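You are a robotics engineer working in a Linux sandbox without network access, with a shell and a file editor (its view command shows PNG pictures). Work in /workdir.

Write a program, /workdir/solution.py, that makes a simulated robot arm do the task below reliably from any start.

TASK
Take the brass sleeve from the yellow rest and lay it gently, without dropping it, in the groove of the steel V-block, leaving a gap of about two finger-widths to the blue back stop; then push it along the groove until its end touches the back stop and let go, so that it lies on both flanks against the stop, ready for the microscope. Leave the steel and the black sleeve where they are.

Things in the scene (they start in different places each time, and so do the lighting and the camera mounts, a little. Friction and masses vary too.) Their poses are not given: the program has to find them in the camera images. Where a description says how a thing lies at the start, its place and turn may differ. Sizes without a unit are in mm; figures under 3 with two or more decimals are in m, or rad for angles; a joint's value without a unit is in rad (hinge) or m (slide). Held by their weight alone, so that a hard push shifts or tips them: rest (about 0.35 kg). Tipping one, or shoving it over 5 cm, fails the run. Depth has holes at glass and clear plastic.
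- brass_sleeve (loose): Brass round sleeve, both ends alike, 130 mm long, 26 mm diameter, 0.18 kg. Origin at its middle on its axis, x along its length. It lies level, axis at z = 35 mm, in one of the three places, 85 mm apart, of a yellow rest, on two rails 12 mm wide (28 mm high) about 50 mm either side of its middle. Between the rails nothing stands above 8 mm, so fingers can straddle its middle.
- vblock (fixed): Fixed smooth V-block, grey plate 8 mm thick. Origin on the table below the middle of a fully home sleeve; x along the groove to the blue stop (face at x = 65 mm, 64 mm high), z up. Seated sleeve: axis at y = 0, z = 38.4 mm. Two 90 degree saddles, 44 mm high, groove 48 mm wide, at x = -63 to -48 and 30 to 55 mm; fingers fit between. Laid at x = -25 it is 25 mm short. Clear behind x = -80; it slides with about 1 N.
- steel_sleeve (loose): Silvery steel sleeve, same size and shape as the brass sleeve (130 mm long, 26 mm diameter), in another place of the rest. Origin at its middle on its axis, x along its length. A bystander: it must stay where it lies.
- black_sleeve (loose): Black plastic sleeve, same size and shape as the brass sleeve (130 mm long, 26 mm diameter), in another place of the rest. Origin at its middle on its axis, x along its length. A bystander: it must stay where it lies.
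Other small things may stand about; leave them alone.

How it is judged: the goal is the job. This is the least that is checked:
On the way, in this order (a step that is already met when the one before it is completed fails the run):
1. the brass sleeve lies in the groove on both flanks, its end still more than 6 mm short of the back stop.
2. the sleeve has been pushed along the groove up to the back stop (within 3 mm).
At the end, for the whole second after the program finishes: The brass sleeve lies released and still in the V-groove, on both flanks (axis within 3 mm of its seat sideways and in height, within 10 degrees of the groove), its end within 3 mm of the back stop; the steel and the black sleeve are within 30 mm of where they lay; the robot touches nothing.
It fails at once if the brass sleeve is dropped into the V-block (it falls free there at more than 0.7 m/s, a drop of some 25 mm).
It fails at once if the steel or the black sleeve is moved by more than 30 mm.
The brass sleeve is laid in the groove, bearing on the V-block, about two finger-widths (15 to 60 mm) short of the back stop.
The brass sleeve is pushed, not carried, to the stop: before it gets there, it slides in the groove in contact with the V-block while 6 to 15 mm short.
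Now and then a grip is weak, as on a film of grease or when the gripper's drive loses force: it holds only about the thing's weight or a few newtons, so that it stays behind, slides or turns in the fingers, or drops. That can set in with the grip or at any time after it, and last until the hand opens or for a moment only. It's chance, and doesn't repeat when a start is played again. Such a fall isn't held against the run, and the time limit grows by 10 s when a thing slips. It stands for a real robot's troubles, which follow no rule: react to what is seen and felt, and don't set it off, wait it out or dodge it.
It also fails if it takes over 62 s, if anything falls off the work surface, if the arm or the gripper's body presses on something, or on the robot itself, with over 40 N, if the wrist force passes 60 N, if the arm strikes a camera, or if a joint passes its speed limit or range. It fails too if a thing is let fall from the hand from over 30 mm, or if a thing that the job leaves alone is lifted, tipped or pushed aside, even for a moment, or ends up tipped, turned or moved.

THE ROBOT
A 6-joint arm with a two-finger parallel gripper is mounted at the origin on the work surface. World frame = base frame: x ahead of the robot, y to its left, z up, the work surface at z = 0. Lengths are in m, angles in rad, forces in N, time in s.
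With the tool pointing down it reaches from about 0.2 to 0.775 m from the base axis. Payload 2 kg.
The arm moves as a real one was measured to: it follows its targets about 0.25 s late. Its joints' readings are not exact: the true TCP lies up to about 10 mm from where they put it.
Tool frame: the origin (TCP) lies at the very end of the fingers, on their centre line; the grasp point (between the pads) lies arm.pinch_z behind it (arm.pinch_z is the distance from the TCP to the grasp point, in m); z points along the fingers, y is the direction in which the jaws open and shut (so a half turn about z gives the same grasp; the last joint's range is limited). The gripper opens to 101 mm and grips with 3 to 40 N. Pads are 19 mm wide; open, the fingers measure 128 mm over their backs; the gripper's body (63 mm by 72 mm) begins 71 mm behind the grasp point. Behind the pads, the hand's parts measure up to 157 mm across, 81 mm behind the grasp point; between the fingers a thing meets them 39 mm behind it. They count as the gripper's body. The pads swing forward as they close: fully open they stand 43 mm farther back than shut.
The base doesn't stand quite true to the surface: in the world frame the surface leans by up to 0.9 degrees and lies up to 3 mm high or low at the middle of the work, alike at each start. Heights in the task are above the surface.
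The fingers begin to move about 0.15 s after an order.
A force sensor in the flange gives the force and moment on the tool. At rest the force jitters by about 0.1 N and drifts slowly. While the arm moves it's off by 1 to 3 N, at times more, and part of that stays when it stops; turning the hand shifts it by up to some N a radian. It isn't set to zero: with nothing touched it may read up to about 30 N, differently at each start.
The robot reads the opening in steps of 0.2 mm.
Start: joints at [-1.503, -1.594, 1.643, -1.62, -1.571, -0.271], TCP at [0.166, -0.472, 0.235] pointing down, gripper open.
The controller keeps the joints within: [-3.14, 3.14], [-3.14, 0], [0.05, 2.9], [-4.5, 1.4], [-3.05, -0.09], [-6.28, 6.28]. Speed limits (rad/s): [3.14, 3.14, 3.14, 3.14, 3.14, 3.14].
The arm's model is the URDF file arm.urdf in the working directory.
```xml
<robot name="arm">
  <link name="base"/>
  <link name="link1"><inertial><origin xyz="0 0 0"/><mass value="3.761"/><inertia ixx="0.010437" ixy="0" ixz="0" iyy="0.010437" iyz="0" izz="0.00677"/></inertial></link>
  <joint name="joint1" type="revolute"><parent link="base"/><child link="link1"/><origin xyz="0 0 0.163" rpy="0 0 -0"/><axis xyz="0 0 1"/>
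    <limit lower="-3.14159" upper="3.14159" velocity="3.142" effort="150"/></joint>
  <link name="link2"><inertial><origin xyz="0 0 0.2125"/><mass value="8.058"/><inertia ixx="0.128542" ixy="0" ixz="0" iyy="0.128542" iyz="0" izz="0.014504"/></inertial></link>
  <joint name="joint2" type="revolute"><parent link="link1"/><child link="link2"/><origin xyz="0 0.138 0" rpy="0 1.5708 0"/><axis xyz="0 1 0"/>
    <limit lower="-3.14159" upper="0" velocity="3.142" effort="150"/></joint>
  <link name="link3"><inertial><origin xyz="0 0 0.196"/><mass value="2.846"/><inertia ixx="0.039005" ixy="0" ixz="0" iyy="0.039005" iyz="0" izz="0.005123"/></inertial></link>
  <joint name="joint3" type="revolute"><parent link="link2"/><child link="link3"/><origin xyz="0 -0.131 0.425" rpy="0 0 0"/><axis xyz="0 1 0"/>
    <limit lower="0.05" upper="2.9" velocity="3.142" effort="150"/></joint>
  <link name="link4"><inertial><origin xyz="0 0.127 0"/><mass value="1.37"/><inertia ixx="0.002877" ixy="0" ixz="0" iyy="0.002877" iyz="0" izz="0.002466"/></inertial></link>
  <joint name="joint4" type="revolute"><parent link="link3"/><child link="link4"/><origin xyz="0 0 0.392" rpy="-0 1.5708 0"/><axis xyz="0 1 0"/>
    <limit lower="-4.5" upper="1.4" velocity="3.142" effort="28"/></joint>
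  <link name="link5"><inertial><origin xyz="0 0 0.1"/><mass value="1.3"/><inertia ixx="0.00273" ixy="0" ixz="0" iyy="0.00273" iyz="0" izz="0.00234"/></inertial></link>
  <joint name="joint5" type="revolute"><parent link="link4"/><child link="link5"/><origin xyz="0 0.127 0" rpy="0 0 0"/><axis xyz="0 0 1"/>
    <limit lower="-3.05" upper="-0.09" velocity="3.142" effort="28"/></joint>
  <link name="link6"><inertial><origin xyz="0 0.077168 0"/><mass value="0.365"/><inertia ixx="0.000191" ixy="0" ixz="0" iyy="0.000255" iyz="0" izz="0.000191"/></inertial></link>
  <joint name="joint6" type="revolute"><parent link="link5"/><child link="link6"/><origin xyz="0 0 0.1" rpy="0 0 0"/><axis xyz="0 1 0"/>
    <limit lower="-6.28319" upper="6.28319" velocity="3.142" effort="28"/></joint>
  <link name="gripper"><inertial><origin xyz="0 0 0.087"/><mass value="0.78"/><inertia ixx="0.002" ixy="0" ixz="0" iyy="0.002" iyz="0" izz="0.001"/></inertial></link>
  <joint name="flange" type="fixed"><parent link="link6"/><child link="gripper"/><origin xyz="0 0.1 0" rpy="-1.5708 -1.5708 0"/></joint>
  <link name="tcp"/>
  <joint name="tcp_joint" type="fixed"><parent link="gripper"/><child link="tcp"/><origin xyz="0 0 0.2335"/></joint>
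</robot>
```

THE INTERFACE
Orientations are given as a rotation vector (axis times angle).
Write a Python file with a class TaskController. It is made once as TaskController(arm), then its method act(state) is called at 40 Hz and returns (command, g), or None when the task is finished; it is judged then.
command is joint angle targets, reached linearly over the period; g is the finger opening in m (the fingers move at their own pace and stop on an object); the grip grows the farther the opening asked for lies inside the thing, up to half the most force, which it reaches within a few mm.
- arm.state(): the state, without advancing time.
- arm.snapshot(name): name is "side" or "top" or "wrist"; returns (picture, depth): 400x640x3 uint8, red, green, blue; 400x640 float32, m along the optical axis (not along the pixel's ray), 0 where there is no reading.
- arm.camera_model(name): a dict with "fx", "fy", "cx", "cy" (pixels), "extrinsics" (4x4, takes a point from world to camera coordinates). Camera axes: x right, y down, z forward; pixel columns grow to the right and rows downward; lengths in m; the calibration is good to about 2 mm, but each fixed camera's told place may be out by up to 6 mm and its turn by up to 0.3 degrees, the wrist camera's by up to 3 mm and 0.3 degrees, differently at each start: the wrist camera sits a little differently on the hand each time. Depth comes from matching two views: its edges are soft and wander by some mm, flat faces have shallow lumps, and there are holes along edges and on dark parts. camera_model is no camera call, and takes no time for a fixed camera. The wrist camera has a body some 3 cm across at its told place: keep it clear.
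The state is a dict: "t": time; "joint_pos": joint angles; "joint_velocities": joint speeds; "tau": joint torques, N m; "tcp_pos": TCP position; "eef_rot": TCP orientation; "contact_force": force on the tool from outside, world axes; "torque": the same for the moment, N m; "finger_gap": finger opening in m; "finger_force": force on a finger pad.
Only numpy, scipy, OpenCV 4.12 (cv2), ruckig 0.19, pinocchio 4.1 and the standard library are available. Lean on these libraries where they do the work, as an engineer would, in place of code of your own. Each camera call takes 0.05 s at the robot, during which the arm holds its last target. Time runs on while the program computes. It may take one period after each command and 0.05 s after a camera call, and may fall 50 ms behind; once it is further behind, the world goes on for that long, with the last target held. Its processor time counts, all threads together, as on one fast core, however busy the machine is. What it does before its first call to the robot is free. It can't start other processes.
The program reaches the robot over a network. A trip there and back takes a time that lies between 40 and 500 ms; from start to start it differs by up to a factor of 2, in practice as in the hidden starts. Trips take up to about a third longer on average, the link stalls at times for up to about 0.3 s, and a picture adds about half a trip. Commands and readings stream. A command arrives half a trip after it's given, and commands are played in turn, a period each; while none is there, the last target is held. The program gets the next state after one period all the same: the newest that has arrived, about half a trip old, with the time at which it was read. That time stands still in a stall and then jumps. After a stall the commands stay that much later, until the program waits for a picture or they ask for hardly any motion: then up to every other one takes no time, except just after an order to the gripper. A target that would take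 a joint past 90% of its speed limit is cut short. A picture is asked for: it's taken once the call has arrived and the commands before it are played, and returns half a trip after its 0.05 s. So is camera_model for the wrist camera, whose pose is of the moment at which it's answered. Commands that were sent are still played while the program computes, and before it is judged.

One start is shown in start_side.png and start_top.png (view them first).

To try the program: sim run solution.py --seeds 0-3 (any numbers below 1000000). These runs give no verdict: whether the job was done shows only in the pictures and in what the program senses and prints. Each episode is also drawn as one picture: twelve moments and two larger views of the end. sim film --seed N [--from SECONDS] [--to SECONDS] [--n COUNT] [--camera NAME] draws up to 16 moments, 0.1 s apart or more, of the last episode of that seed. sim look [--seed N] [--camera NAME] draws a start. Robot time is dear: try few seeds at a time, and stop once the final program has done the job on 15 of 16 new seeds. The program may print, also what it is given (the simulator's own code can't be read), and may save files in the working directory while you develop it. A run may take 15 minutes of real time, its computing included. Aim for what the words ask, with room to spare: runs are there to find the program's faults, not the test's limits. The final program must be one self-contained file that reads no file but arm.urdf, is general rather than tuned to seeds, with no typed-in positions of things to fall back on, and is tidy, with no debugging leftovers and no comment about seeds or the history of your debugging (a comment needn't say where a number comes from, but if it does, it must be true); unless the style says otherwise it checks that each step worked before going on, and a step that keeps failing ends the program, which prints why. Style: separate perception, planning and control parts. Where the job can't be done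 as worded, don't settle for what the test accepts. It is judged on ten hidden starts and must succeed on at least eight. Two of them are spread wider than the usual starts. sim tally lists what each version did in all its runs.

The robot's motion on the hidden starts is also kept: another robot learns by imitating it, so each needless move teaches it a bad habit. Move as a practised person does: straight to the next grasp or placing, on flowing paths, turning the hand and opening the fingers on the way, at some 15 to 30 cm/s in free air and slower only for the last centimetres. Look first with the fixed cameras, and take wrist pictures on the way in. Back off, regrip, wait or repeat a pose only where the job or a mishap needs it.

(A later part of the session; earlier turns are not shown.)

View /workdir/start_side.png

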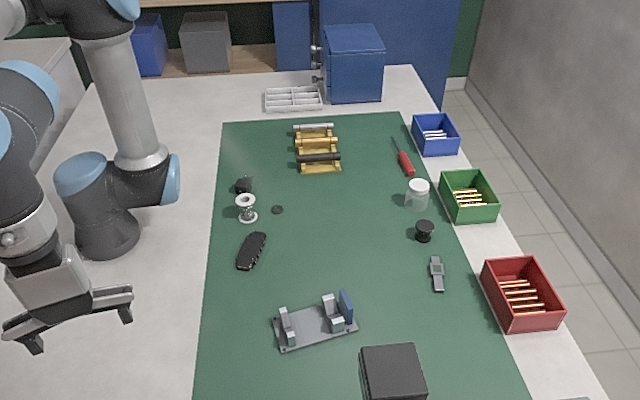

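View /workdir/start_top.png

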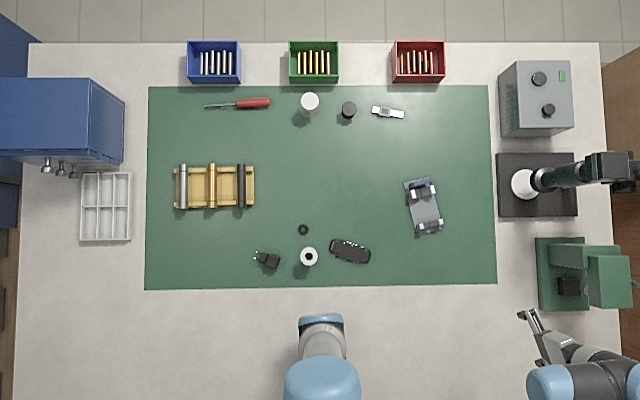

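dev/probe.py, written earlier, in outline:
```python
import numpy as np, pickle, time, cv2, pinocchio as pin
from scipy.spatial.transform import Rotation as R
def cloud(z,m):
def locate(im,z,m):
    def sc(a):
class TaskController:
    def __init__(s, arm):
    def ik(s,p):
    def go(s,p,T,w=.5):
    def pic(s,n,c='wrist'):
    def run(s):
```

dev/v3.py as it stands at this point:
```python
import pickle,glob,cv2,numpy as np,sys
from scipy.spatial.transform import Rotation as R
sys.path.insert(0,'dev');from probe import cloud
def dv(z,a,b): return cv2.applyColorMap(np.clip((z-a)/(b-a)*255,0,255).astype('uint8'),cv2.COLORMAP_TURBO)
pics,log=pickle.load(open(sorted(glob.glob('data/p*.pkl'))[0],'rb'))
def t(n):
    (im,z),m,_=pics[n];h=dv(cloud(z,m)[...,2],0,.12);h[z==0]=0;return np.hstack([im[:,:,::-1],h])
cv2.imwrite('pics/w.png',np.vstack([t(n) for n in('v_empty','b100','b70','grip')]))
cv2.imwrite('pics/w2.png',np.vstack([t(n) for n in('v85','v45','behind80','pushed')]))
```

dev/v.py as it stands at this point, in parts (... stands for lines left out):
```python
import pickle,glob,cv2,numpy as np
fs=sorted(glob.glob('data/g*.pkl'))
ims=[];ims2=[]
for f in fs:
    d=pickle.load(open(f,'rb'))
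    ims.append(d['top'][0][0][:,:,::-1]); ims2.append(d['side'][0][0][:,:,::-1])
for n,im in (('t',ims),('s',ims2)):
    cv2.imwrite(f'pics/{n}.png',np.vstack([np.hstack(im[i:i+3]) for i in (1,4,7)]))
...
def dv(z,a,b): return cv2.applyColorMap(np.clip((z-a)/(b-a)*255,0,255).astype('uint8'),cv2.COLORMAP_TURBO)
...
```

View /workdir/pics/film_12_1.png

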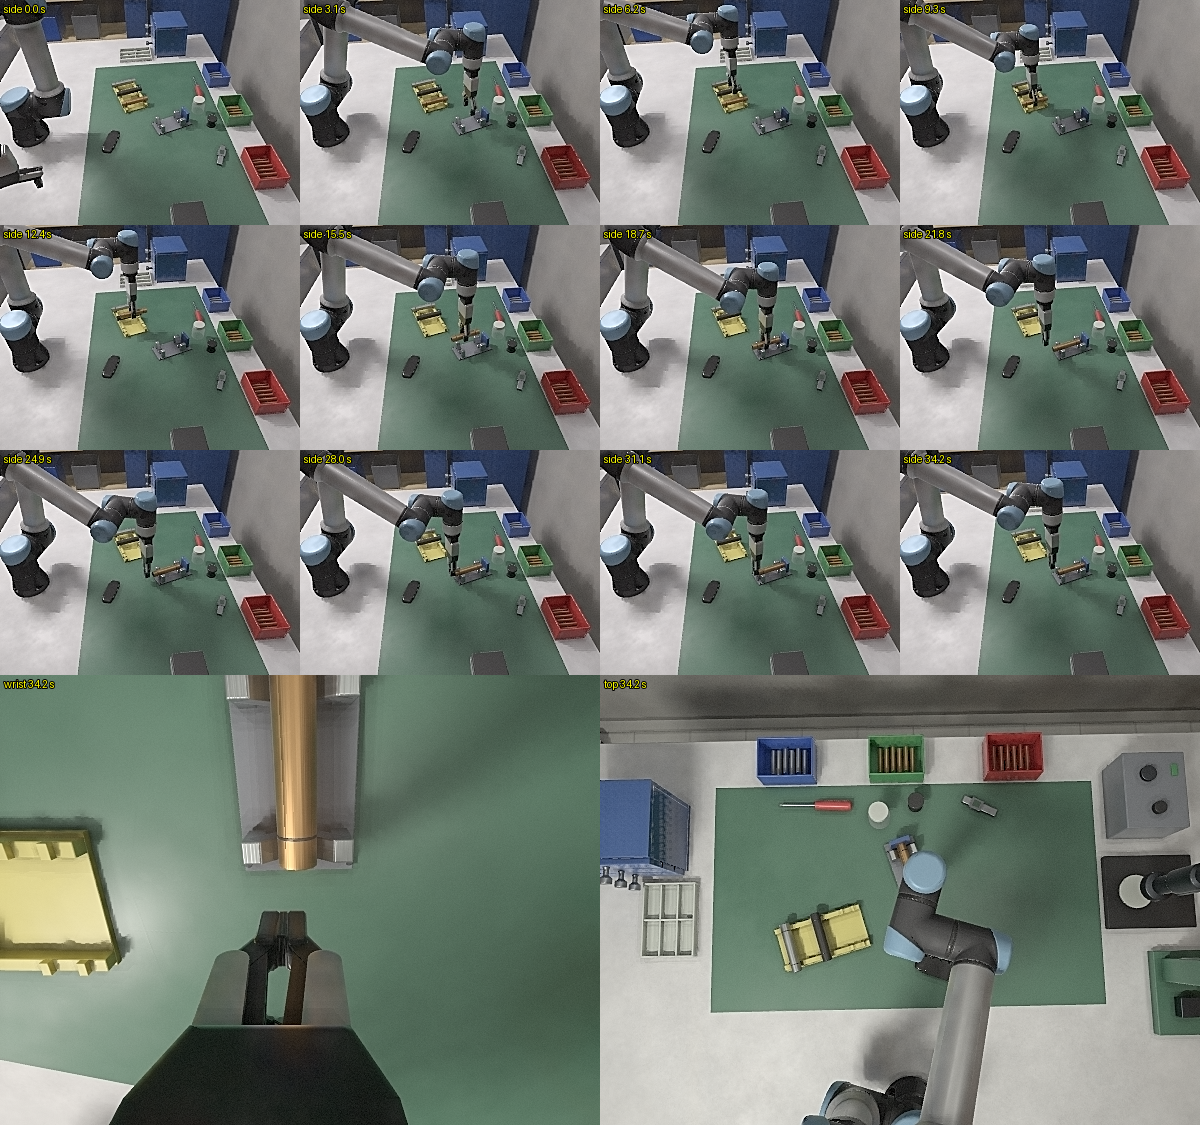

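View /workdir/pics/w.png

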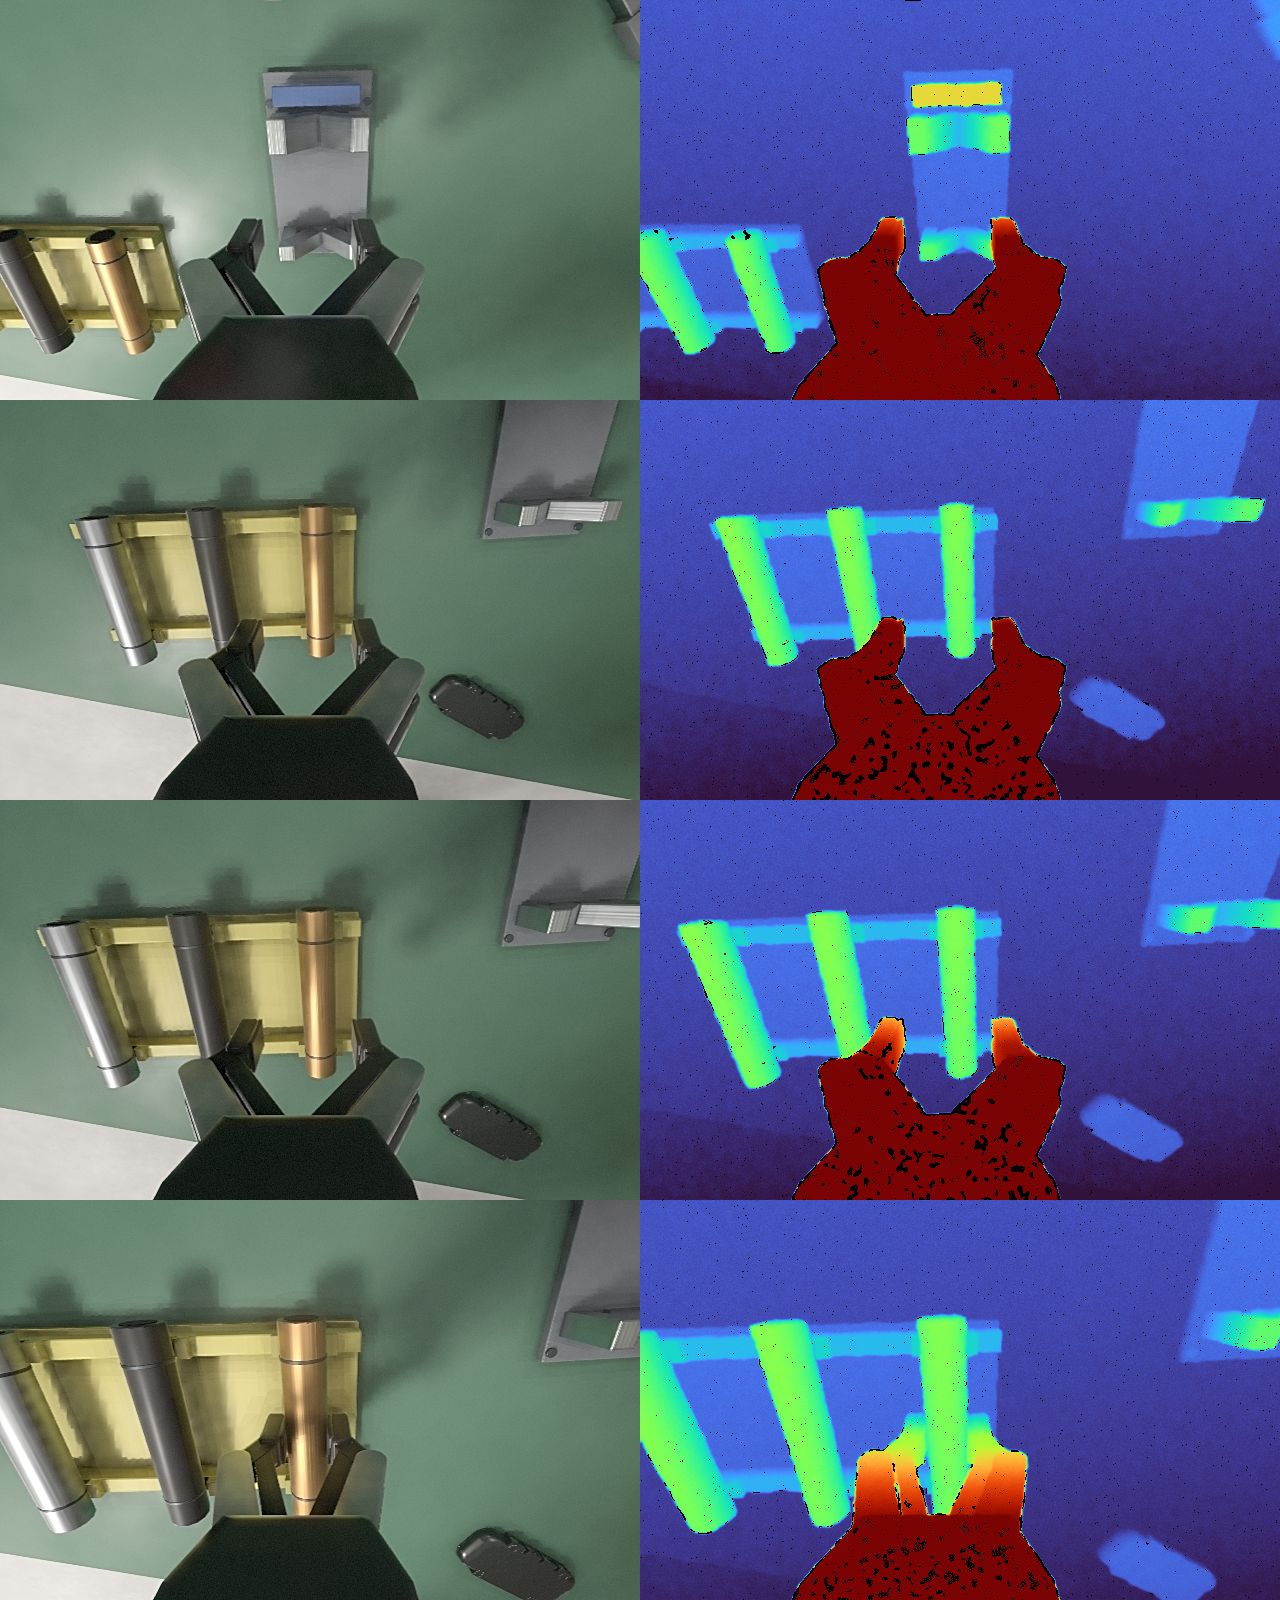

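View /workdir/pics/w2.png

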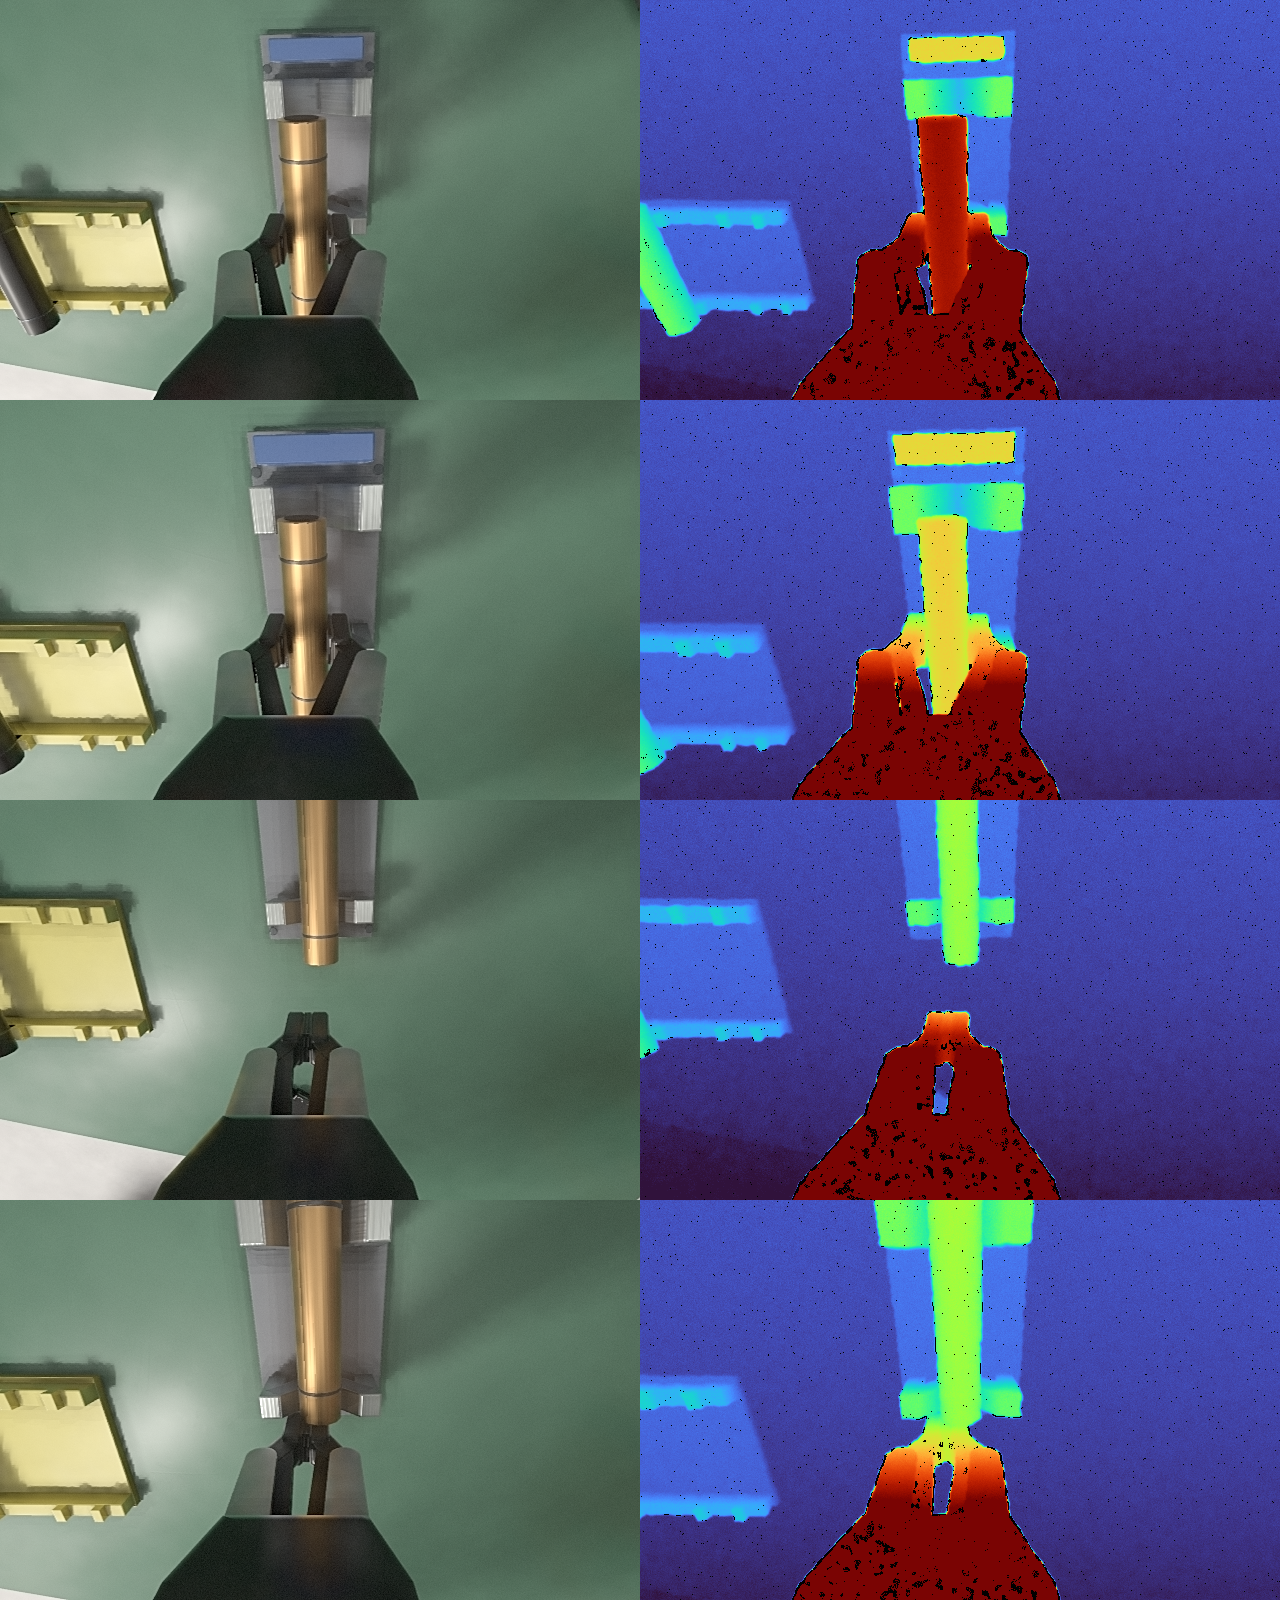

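```bash
cd /workdir; cat > dev/plot.py <<'E'
import cv2,numpy as np
def plot(t,Y,title,w=1800,h=220):
    Y=np.atleast_2d(np.array(Y).T) if np.ndim(Y)>1 else np.array([Y]);im=np.full((h,w,3),255,'uint8');a,b=np.nanmin(Y),np.nanmax(Y)+1e-9
    X=lambda t_:(t_-t[0])/(t[-1]-t[0])*(w-1)
    for s in range(int(t[0])+1,int(t[-1])+1): cv2.line(im,(int(X(s)),0),(int(X(s)),h),(225,)*3);cv2.putText(im,str(s),(int(X(s)),h-3),0,.35,(0,0,0))
    cv2.line(im,(0,int(b/(b-a)*(h-10)+5)),(w,int(b/(b-a)*(h-10)+5)),(180,)*3)
    for y,c in zip(Y,[(0,0,220),(0,150,0),(220,0,0),(0,0,0),(200,0,200),(0,180,180)]):
        cv2.polylines(im,[np.c_[X(t),(b-y)/(b-a)*(h-10)+5].astype('int32')],False,c,1,cv2.LINE_AA)
    cv2.putText(im,f'{title} [{a:.3f},{b:.3f}]',(5,14),0,.5,(0,0,0));cv2.line(im,(0,h-1),(w,h-1),(0,0,0));return im
E
cat > dev/v4.py <<'E'
import pickle,glob,cv2,numpy as np,sys
from scipy.spatial.transform import Rotation as R
sys.path.insert(0,'dev');from probe import cloud;from plot import plot
np.set_printoptions(precision=4,suppress=True,linewidth=160)
ims=[];geo=[]
for f in sorted(glob.glob('data/p*.pkl')):
    pics,log=pickle.load(open(f,'rb'))
    g=lambda k:np.array([l[0][k] for l in log]);t=g('t');c=np.array([l[1] for l in log])
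    F=g('contact_force');M=g('torque')
    ims+=[plot(t,F-F[0],'F'),plot(t,M-M[0],'M',h=130),plot(t,np.c_[g('finger_gap')*1000,g('finger_force'),g('tcp_pos')[:,2]*1000],'gap ff z',h=160),plot(t,(c[:,:3]-g('tcp_pos'))*1000,'err',h=130)]
    p=g('tcp_pos');print([(k,np.abs(c[20-k:100-k,:3]-p[20:100]).max().round(4)) for k in range(8,16)])
    k=np.argmax(F[:,2]-F[0,2])
    for i in range(k-24,k+12,2):print(round(t[i],3),c[i,2].round(4),p[i,2].round(4),F[i]-F[0])
    k=np.argmin(F[-300:,0])+len(F)-300
    for i in range(k-24,k+12,2):print(round(t[i],3),c[i,0].round(4),p[i,0].round(4),F[i]-F[0])
    row=[]
    for n in('w0','b100','v85','behind80'):
        (im,z),m,st=pics[n];P=cloud(z,m)[z>0];Q=(P-st['tcp_pos'])@R.from_rotvec(st['eef_rot']).as_matrix();C=im[z>0][:,::-1]
        k=(abs(Q[:,1])<.08)&(Q[:,2]<.02)&(Q[:,2]>-.08)&(abs(Q[:,0])<.08);Q=Q[k];C=C[k];print(n,st['finger_gap'])
        o=np.full((1040,480,3),255,'uint8')
        for j,(a,b,oo) in enumerate(((1,2,250),(0,2,570),(1,0,800))):
            for s in range(-8,9):
                if j==2 or s<=2: cv2.line(o,(0,oo+s*30),(480,oo+s*30),(200,200,255) if s else (0,0,255))
            o[np.clip((Q[:,b]*3000+oo).astype(int),0,1039),np.clip((Q[:,a]*3000+240).astype(int),0,479)]=C
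        for s in range(-8,9):cv2.line(o,(240+s*30,0),(240+s*30,1040),(200,200,255) if s else (0,0,255))
        row.append(o)
    geo.append(np.hstack(row))
cv2.imwrite('pics/w.png',np.vstack(ims));cv2.imwrite('pics/w2.png',geo[0])
E
python3 dev/v4.py
```

View /workdir/pics/w.png

View /workdir/pics/w2.png

```text
[(8, np.float64(0.0472)), (9, np.float64(0.0387)), (10, np.float64(0.0303)), (11, np.float64(0.0219)), (12, np.float64(0.0138)), (13, np.float64(0.0064)), (14, np.float64(0.0139)), (15, np.float64(0.0221))]
30.4 0.036 0.0359 [-19.8162   6.5356  14.9919]
30.45 0.036 0.0359 [-21.1677   6.1992  15.7596]
30.5 0.036 0.0359 [-22.3133   6.0638  16.8608]
30.55 0.036 0.0359 [-22.8458   6.0027  17.3407]
30.6 0.036 0.0359 [-23.1654   6.0595  17.2438]
30.65 0.036 0.0359 [-23.3324   5.8081  18.025 ]
30.7 0.036 0.0359 [-23.6816   6.0511  17.4885]
30.75 0.036 0.0359 [-24.1998   5.7394  17.8334]
30.8 0.036 0.0359 [-24.0231   5.7378  17.8675]
30.85 0.036 0.0359 [-24.2825   5.5597  17.9335]
31.1 0.0362 0.0359 [-23.8878   5.4534  18.1067]
31.15 0.0367 0.0359 [-24.3057   6.0291  17.8837]
31.2 0.0378 0.0359 [-24.0347   5.8884  18.1366]
31.25 0.0395 0.0359 [-23.6817   5.916   17.3391]
31.3 0.0418 0.0359 [-22.6501   5.2237  15.5619]
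31.35 0.0447 0.036 [-19.8909   5.4876  10.9506]
31.4 0.0481 0.0363 [-14.625    5.3499   2.5223]
31.45 0.0519 0.0369 [-9.8715  5.5985 -1.0022]
30.35 0.5613 0.5591 [-18.0135   6.3824  14.0924]
30.4 0.5613 0.5592 [-19.8162   6.5356  14.9919]
30.45 0.5613 0.5592 [-21.1677   6.1992  15.7596]
30.5 0.5613 0.5593 [-22.3133   6.0638  16.8608]
30.55 0.5613 0.5593 [-22.8458   6.0027  17.3407]
30.6 0.5613 0.5593 [-23.1654   6.0595  17.2438]
30.65 0.5613 0.5593 [-23.3324   5.8081  18.025 ]
30.7 0.5613 0.5593 [-23.6816   6.0511  17.4885]
30.75 0.5613 0.5593 [-24.1998   5.7394  17.8334]
30.8 0.5613 0.5593 [-24.0231   5.7378  17.8675]
30.85 0.5613 0.5593 [-24.2825   5.5597  17.9335]
31.1 0.5613 0.5593 [-23.8878   5.4534  18.1067]
31.15 0.561 0.5593 [-24.3057   6.0291  17.8837]
31.2 0.5606 0.5593 [-24.0347   5.8884  18.1366]
31.25 0.5598 0.5593 [-23.6817   5.916   17.3391]
31.3 0.5588 0.5593 [-22.6501   5.2237  15.5619]
31.35 0.5576 0.5592 [-19.8909   5.4876  10.9506]
31.4 0.5561 0.5591 [-14.625    5.3499   2.5223]
w0 0.100772
b100 0.055931999999999996
v85 0.02478
behind80 -0.0
[(8, np.float64(0.0299)), (9, np.float64(0.0228)), (10, np.float64(0.0157)), (11, np.float64(0.0096)), (12, np.float64(0.005)), (13, np.float64(0.0084)), (14, np.float64(0.0152)), (15, np.float64(0.0224))]
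20.733 0.0118 0.0126 [-3.3864  3.1378  7.1839]
20.783 0.0118 0.0126 [-4.2454  3.7997  9.6794]
20.833 0.0118 0.0126 [-4.8991  4.0979 11.3086]
20.875 0.0118 0.0126 [-5.2198  4.6246 12.5029]
20.933 0.0118 0.0126 [-5.5677  4.8645 13.305 ]
20.983 0.0118 0.0125 [-6.0195  4.4317 13.6414]
21.033 0.0118 0.0125 [-6.2254  4.8728 13.8512]
21.083 0.0118 0.0125 [-6.2255  5.1722 14.3062]
21.133 0.0118 0.0125 [-6.694   4.8289 14.6291]
21.183 0.0118 0.0125 [-6.6695  5.1253 14.7718]
21.233 0.0118 0.0125 [-6.6318  5.2229 14.6274]
21.283 0.0118 0.0125 [-6.8368  4.8548 14.5892]
21.333 0.0118 0.0125 [-6.7208  4.9968 15.0638]
21.383 0.0118 0.0125 [-6.533   5.0812 14.6311]
21.433 0.0118 0.0125 [0.2395 1.7425 0.3541]
21.483 0.0118 0.0121 [-0.1424  1.8879  0.2904]
21.533 0.0118 0.0119 [0.1149 1.9411 0.4031]
21.583 0.0118 0.0118 [-0.2572  1.831   0.2805]
31.483 0.4952 0.4928 [ 0.0518  1.9489 -0.507 ]
31.533 0.4955 0.4932 [-0.0758  1.8515 -0.0401]
31.583 0.4959 0.4936 [-0.2598  1.7538 -0.1557]
31.633 0.4963 0.494 [-0.5185  2.3175 -0.3395]
31.683 0.4967 0.4943 [-1.2634  1.947   0.715 ]
31.725 0.4971 0.4945 [-2.7917  2.2864  1.4149]
31.783 0.4974 0.4948 [-4.5431  2.1799  2.3441]
31.833 0.4978 0.495 [-5.8416  1.9678  3.1701]
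31.883 0.4978 0.4952 [-7.6817  2.5405  4.2953]
31.933 0.4978 0.4954 [-9.7588  2.4335  5.4091]
31.975 0.4978 0.4956 [-11.764    2.424    6.7222]
32.033 0.4978 0.4957 [-14.8012   3.2599   8.7219]
32.083 0.4978 0.4958 [-15.9156   2.9301   9.187 ]
32.133 0.4978 0.4966 [-5.4787 -2.6227  6.1093]
32.183 0.4978 0.4972 [-5.146  -1.7999  4.8278]
32.233 0.4978 0.4973 [-5.0906 -2.2813  5.5854]
32.283 0.4978 0.4974 [-5.2092 -1.8692  5.618 ]
32.333 0.4978 0.4974 [-5.1892 -1.9462  5.6114]
w0 0.100772
b100 0.055931999999999996
v85 0.015104
behind80 -0.0
```

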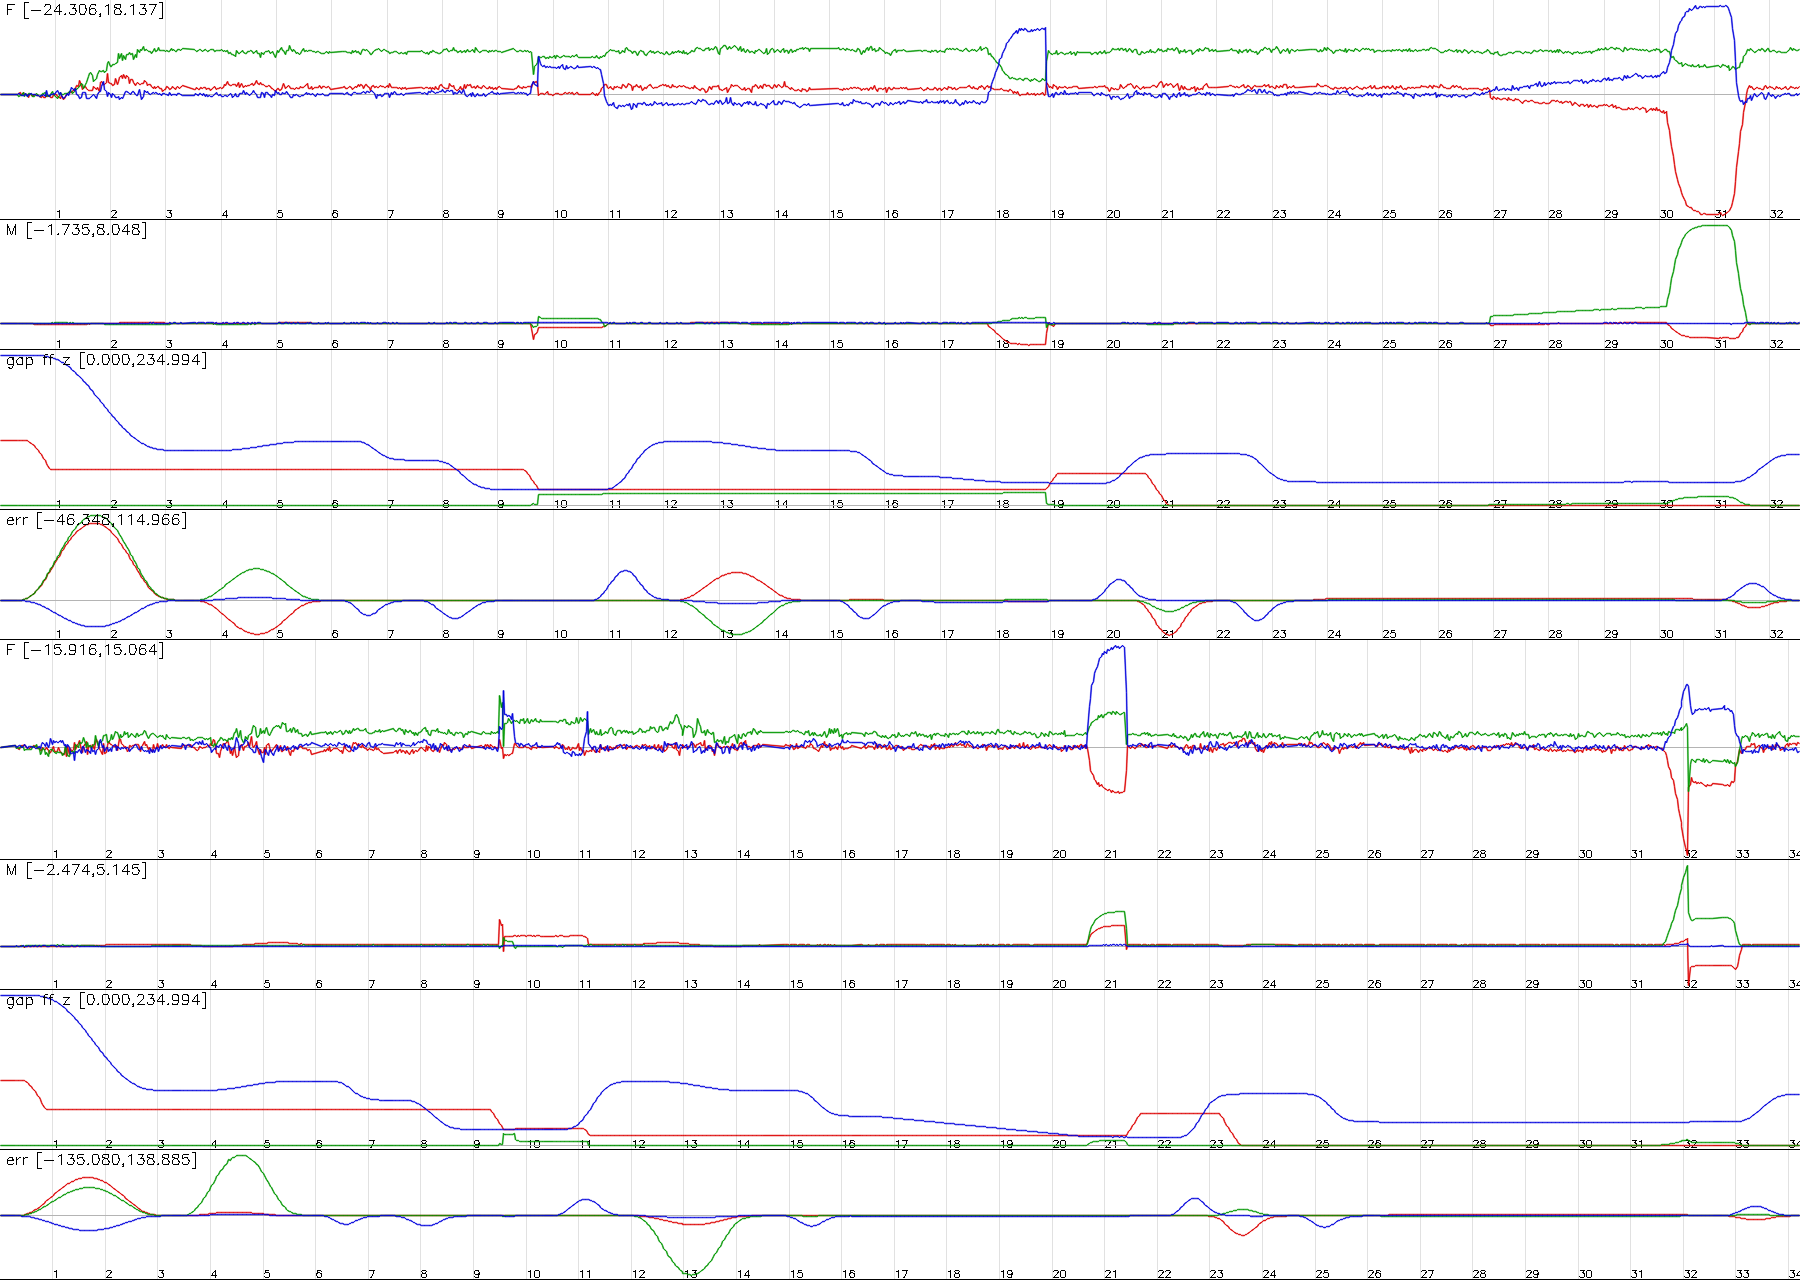

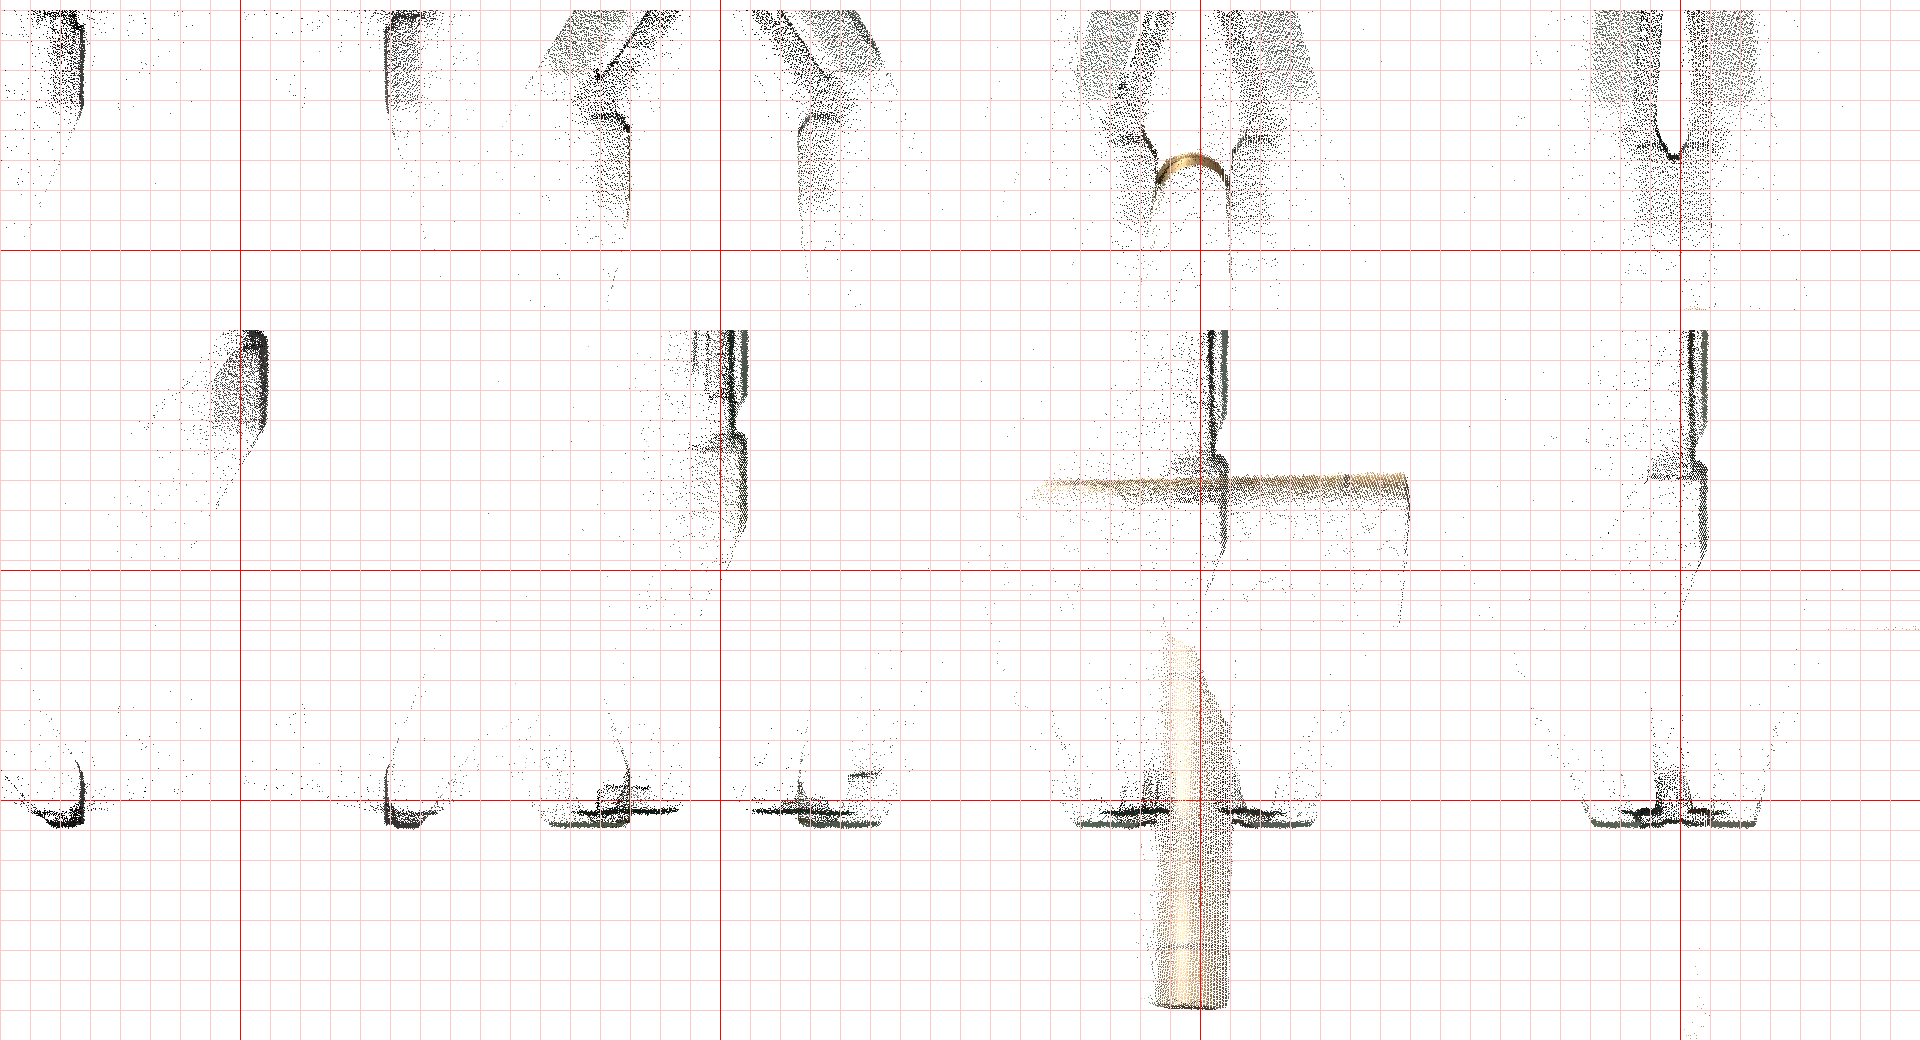

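```bash
cd /workdir; cat > dev/v5.py <<'E'
import pickle,glob,cv2,numpy as np,sys
from scipy.spatial.transform import Rotation as R
sys.path.insert(0,'dev');from probe import cloud,locate
np.set_printoptions(precision=3,suppress=True,linewidth=160)
row=[]
for f in sorted(glob.glob('data/p*.pkl')):
    pics,log=pickle.load(open(f,'rb'));b,ba,v,va=pics['est']
    (im,z),m,st=pics['v_empty'];P=cloud(z,m)[z>0];C=im[z>0][:,::-1]
    Q=(P-[*v,0])@R.from_euler('z',va).as_matrix();k=(abs(Q[:,0])<.12)&(abs(Q[:,1])<.08)&(Q[:,2]<.075);Q=Q[k];C=C[k]
    T=Q[(abs(Q[:,1])>.055)&(Q[:,2]<.012)];s=np.linalg.lstsq(np.c_[T[:,:2],np.ones(len(T))],T[:,2],rcond=None)[0];Q[:,2]-=Q[:,:2]@s[:2]+s[2];print(s)
    o=np.full((1300,960,3),255,'uint8')
    for s in range(-12,13):cv2.line(o,(480+s*40,0),(480+s*40,1300),(200,200,255) if s else (0,0,255))
    for s in range(0,33):cv2.line(o,(0,s*40),(960,s*40),(200,200,255))
    k=abs(Q[:,1])<.05
    for a,b_,oo in((0,2,320),(1,2,640),(0,1,1000)):
        i=np.clip((-Q[k,b_]*4000+oo).astype(int),0,1298);j=np.clip((Q[k,a]*4000+480).astype(int),0,958)
        c=C[k] if b_==2 else cv2.applyColorMap((Q[k,2]*3600).clip(0,255).astype('uint8'),cv2.COLORMAP_TURBO)[:,0]
        for di in(0,1):
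            for dj in (0,1):o[i+di,j+dj]=c
    row.append(o)
    print([(round(l[0]['t'],2),round(l[0]['finger_gap']*1e3,1),round(l[0]['finger_force'],1),round(l[0]['tcp_pos'][2]*1e3,1)) for l in log if 9.2<l[0]['t']<11.3][::2])
cv2.imwrite('pics/w.png',np.hstack(row))
for f in sorted(glob.glob('data/g*.pkl')):
    d=pickle.load(open(f,'rb'));(im,z),m=d['top'];b,ba,v,va=locate(im,z,m);P=cloud(z,m);hsv=cv2.cvtColor(im.astype('float32')/255,cv2.COLOR_RGB2HSV)
    Q=(P-[*b,0])@R.from_euler('z',ba).as_matrix()
    k=(abs(Q[...,0])<.055)&(abs(Q[...,1])<.007)
    y=(abs(Q[...,0])<.03)&(abs(Q[...,1])>.025)&(abs(Q[...,1])<.06)&(hsv[...,0]<80)
    bl=(np.linalg.norm(P[...,:2]-v-.071*np.array([np.cos(va),np.sin(va)]),axis=-1)<.02)&(P[...,2]>.055)
    print(b,np.degrees(ba).round(),v,np.degrees(va).round(),'brass',np.percentile(hsv[k][:,0],[5,50,95]),np.percentile(hsv[k][:,1],[5,50,95]),'yel',np.percentile(hsv[y][:,0],[5,50,95]),np.median(hsv[y][:,1]).round(2),'blue',np.median(hsv[bl],0))
E
python3 dev/v5.py | sed 's/np.float64//g'
```

View /workdir/pics/w.png

```text
[ 0.019 -0.     0.009]
[(9.29, 55.9, 0.0, (24.0)), (9.34, 55.9, 0.0, (24.0)), (9.39, 55.9, 0.0, (24.0)), (9.44, 55.9, 0.0, (24.0)), (9.49, 54.8, 0.0, (24.0)), (9.54, 48.9, 0.0, (24.0)), (9.59, 42.5, 0.0, (24.0)), (9.64, 36.3, 1.7, (24.1)), (9.69, 30.0, 0.9, (24.2)), (9.74, 25.0, 16.8, (24.2)), (9.79, 25.0, 16.8, (24.3)), (9.84, 25.0, 16.9, (24.3)), (9.89, 25.0, 16.9, (24.3)), (9.94, 25.0, 16.9, (24.3)), (9.99, 25.0, 16.9, (24.3)), (10.04, 25.0, 16.9, (24.3)), (10.09, 25.0, 16.9, (24.3)), (10.14, 25.0, 16.9, (24.3)), (10.19, 25.0, 16.9, (24.3)), (10.24, 25.0, 16.9, (24.3)), (10.29, 25.0, 16.9, (24.3)), (10.34, 25.0, 16.9, (24.3)), (10.39, 25.0, 16.9, (24.3)), (10.44, 25.0, 16.9, (24.3)), (10.68, 25.0, 16.9, (24.3)), (10.73, 25.0, 16.9, (24.3)), (10.78, 25.0, 16.9, (24.3)), (10.83, 25.0, 16.9, (24.3)), (10.88, 25.0, 17.1, (24.3)), (10.93, 24.8, 17.7, (24.5)), (10.98, 24.8, 17.9, (24.8)), (11.03, 24.8, 17.9, (25.8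)), (11.08, 24.8, 17.9, (27.5)), (11.13, 24.8, 17.9, (29.9)), (11.18, 24.8, 17.9, (33.2)), (11.23, 24.8, 17.9, (37.4)), (11.28, 24.8, 17.9, (42.2))]
[0.021 0.004 0.008]
[(9.22, 55.9, 0.0, (24.0)), (9.28, 55.9, 0.0, (24.0)), (9.32, 55.5, 0.0, (24.0)), (9.38, 49.8, 0.0, (24.0)), (9.43, 43.7, 0.0, (24.0)), (9.47, 37.3, 0.0, (24.0)), (9.53, 30.9, 1.4, (24.2)), (9.57, 25.0, 17.9, (24.4)), (9.62, 25.0, 17.0, (24.5)), (9.68, 25.0, 17.0, (24.5)), (9.72, 25.0, 17.0, (24.5)), (9.78, 25.0, 17.5, (24.5)), (9.82, 25.5, 7.1, (24.3)), (9.88, 25.5, 6.2, (24.2)), (9.93, 25.5, 6.1, (24.1)), (9.97, 25.5, 6.1, (24.1)), (10.03, 25.5, 6.1, (24.1)), (10.07, 25.5, 6.1, (24.1)), (10.12, 25.5, 6.1, (24.1)), (10.18, 25.5, 6.1, (24.1)), (10.22, 25.5, 6.1, (24.1)), (10.28, 25.5, 6.1, (24.1)), (10.32, 25.5, 6.1, (24.1)), (10.54, 25.5, 6.1, (24.1)), (10.59, 25.5, 6.1, (24.1)), (10.64, 25.5, 6.1, (24.1)), (10.69, 25.5, 6.0, (24.1)), (10.74, 25.5, 6.0, (24.3)), (10.79, 25.5, 6.0, (24.7)), (10.84, 25.5, 5.9, (25.6)), (10.89, 25.5, 5.7, (27.2)), (10.94, 25.5, 5.5, (29.5)), (10.99, 25.5, 5.6, (32.7)), (11.04, 25.5, 5.6, (36.7)), (11.09, 25.3, 5.1, (41.5)), (11.14, 22.7, 4.9, (47.0)), (11.19, 15.8, 0.0, (53.2)), (11.24, 15.1, 0.0, (59.1)), (11.29, 15.1, 0.0, (65.3))]
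[0.467 0.149] 16.0 [0.621 0.001] 18.0 brass [35.143 36.176 38.182] [0.345 0.387 0.538] yel [52.895 53.684 68.476] 0.38 blue [217.959   0.338   0.541]
[0.575 0.07 ] 11.0 [ 0.619 -0.246] -18.0 brass [38.406 39.13  45.343] [0.275 0.393 0.488] yel [49.551 50.25  66.207] 0.4 blue [219.184   0.368   0.533]
[0.42  0.269] -14.0 [ 0.547 -0.168] -10.0 brass [38.413 39.685 60.   ] [0.095 0.361 0.584] yel [45.    45.634 63.352] 0.37 blue [220.      0.361   0.498]
[0.584 0.213] 5.0 [ 0.624 -0.127] -16.0 brass [36.774 37.812 40.   ] [0.337 0.392 0.593] yel [44.118 45.    61.671] 0.42 blue [217.826   0.306   0.576]
[0.603 0.308] -3.0 [ 0.563 -0.194] -18.0 brass [35.558 38.313 60.   ] [0.118 0.415 0.499] yel [43.448 44.571 45.379] 0.39 blue [219.512   0.331   0.451]
[0.621 0.118] -18.0 [ 0.516 -0.15 ] 6.0 brass [37.147 38.824 60.   ] [0.094 0.431 0.554] yel [41.918 42.632 43.256] 0.4 blue [218.486   0.324   0.588]
[0.541 0.273] 13.0 [ 0.588 -0.184] -4.0 brass [38.571 39.677 42.824] [0.292 0.396 0.565] yel [47.407 48.    62.857] 0.41 blue [215.227   0.248   0.406]
[0.573 0.164] -3.0 [ 0.489 -0.04 ] -11.0 brass [38.108 38.63  39.73 ] [0.315 0.383 0.504] yel [47.407 47.711 48.293] 0.38 blue [218.4     0.31    0.631]
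[0.542 0.218] -25.0 [ 0.553 -0.117] 12.0 brass [38.684 39.677 56.551] [0.208 0.399 0.531] yel [50.    51.045 68.889] 0.41 blue [217.857   0.296   0.451]
[0.575 0.226] 6.0 [ 0.53  -0.286] 13.0 brass [37.183 38.361 41.176] [0.307 0.413 0.55 ] yel [41.096 41.707 62.5  ] 0.42 blue [218.462   0.292   0.5  ]
```

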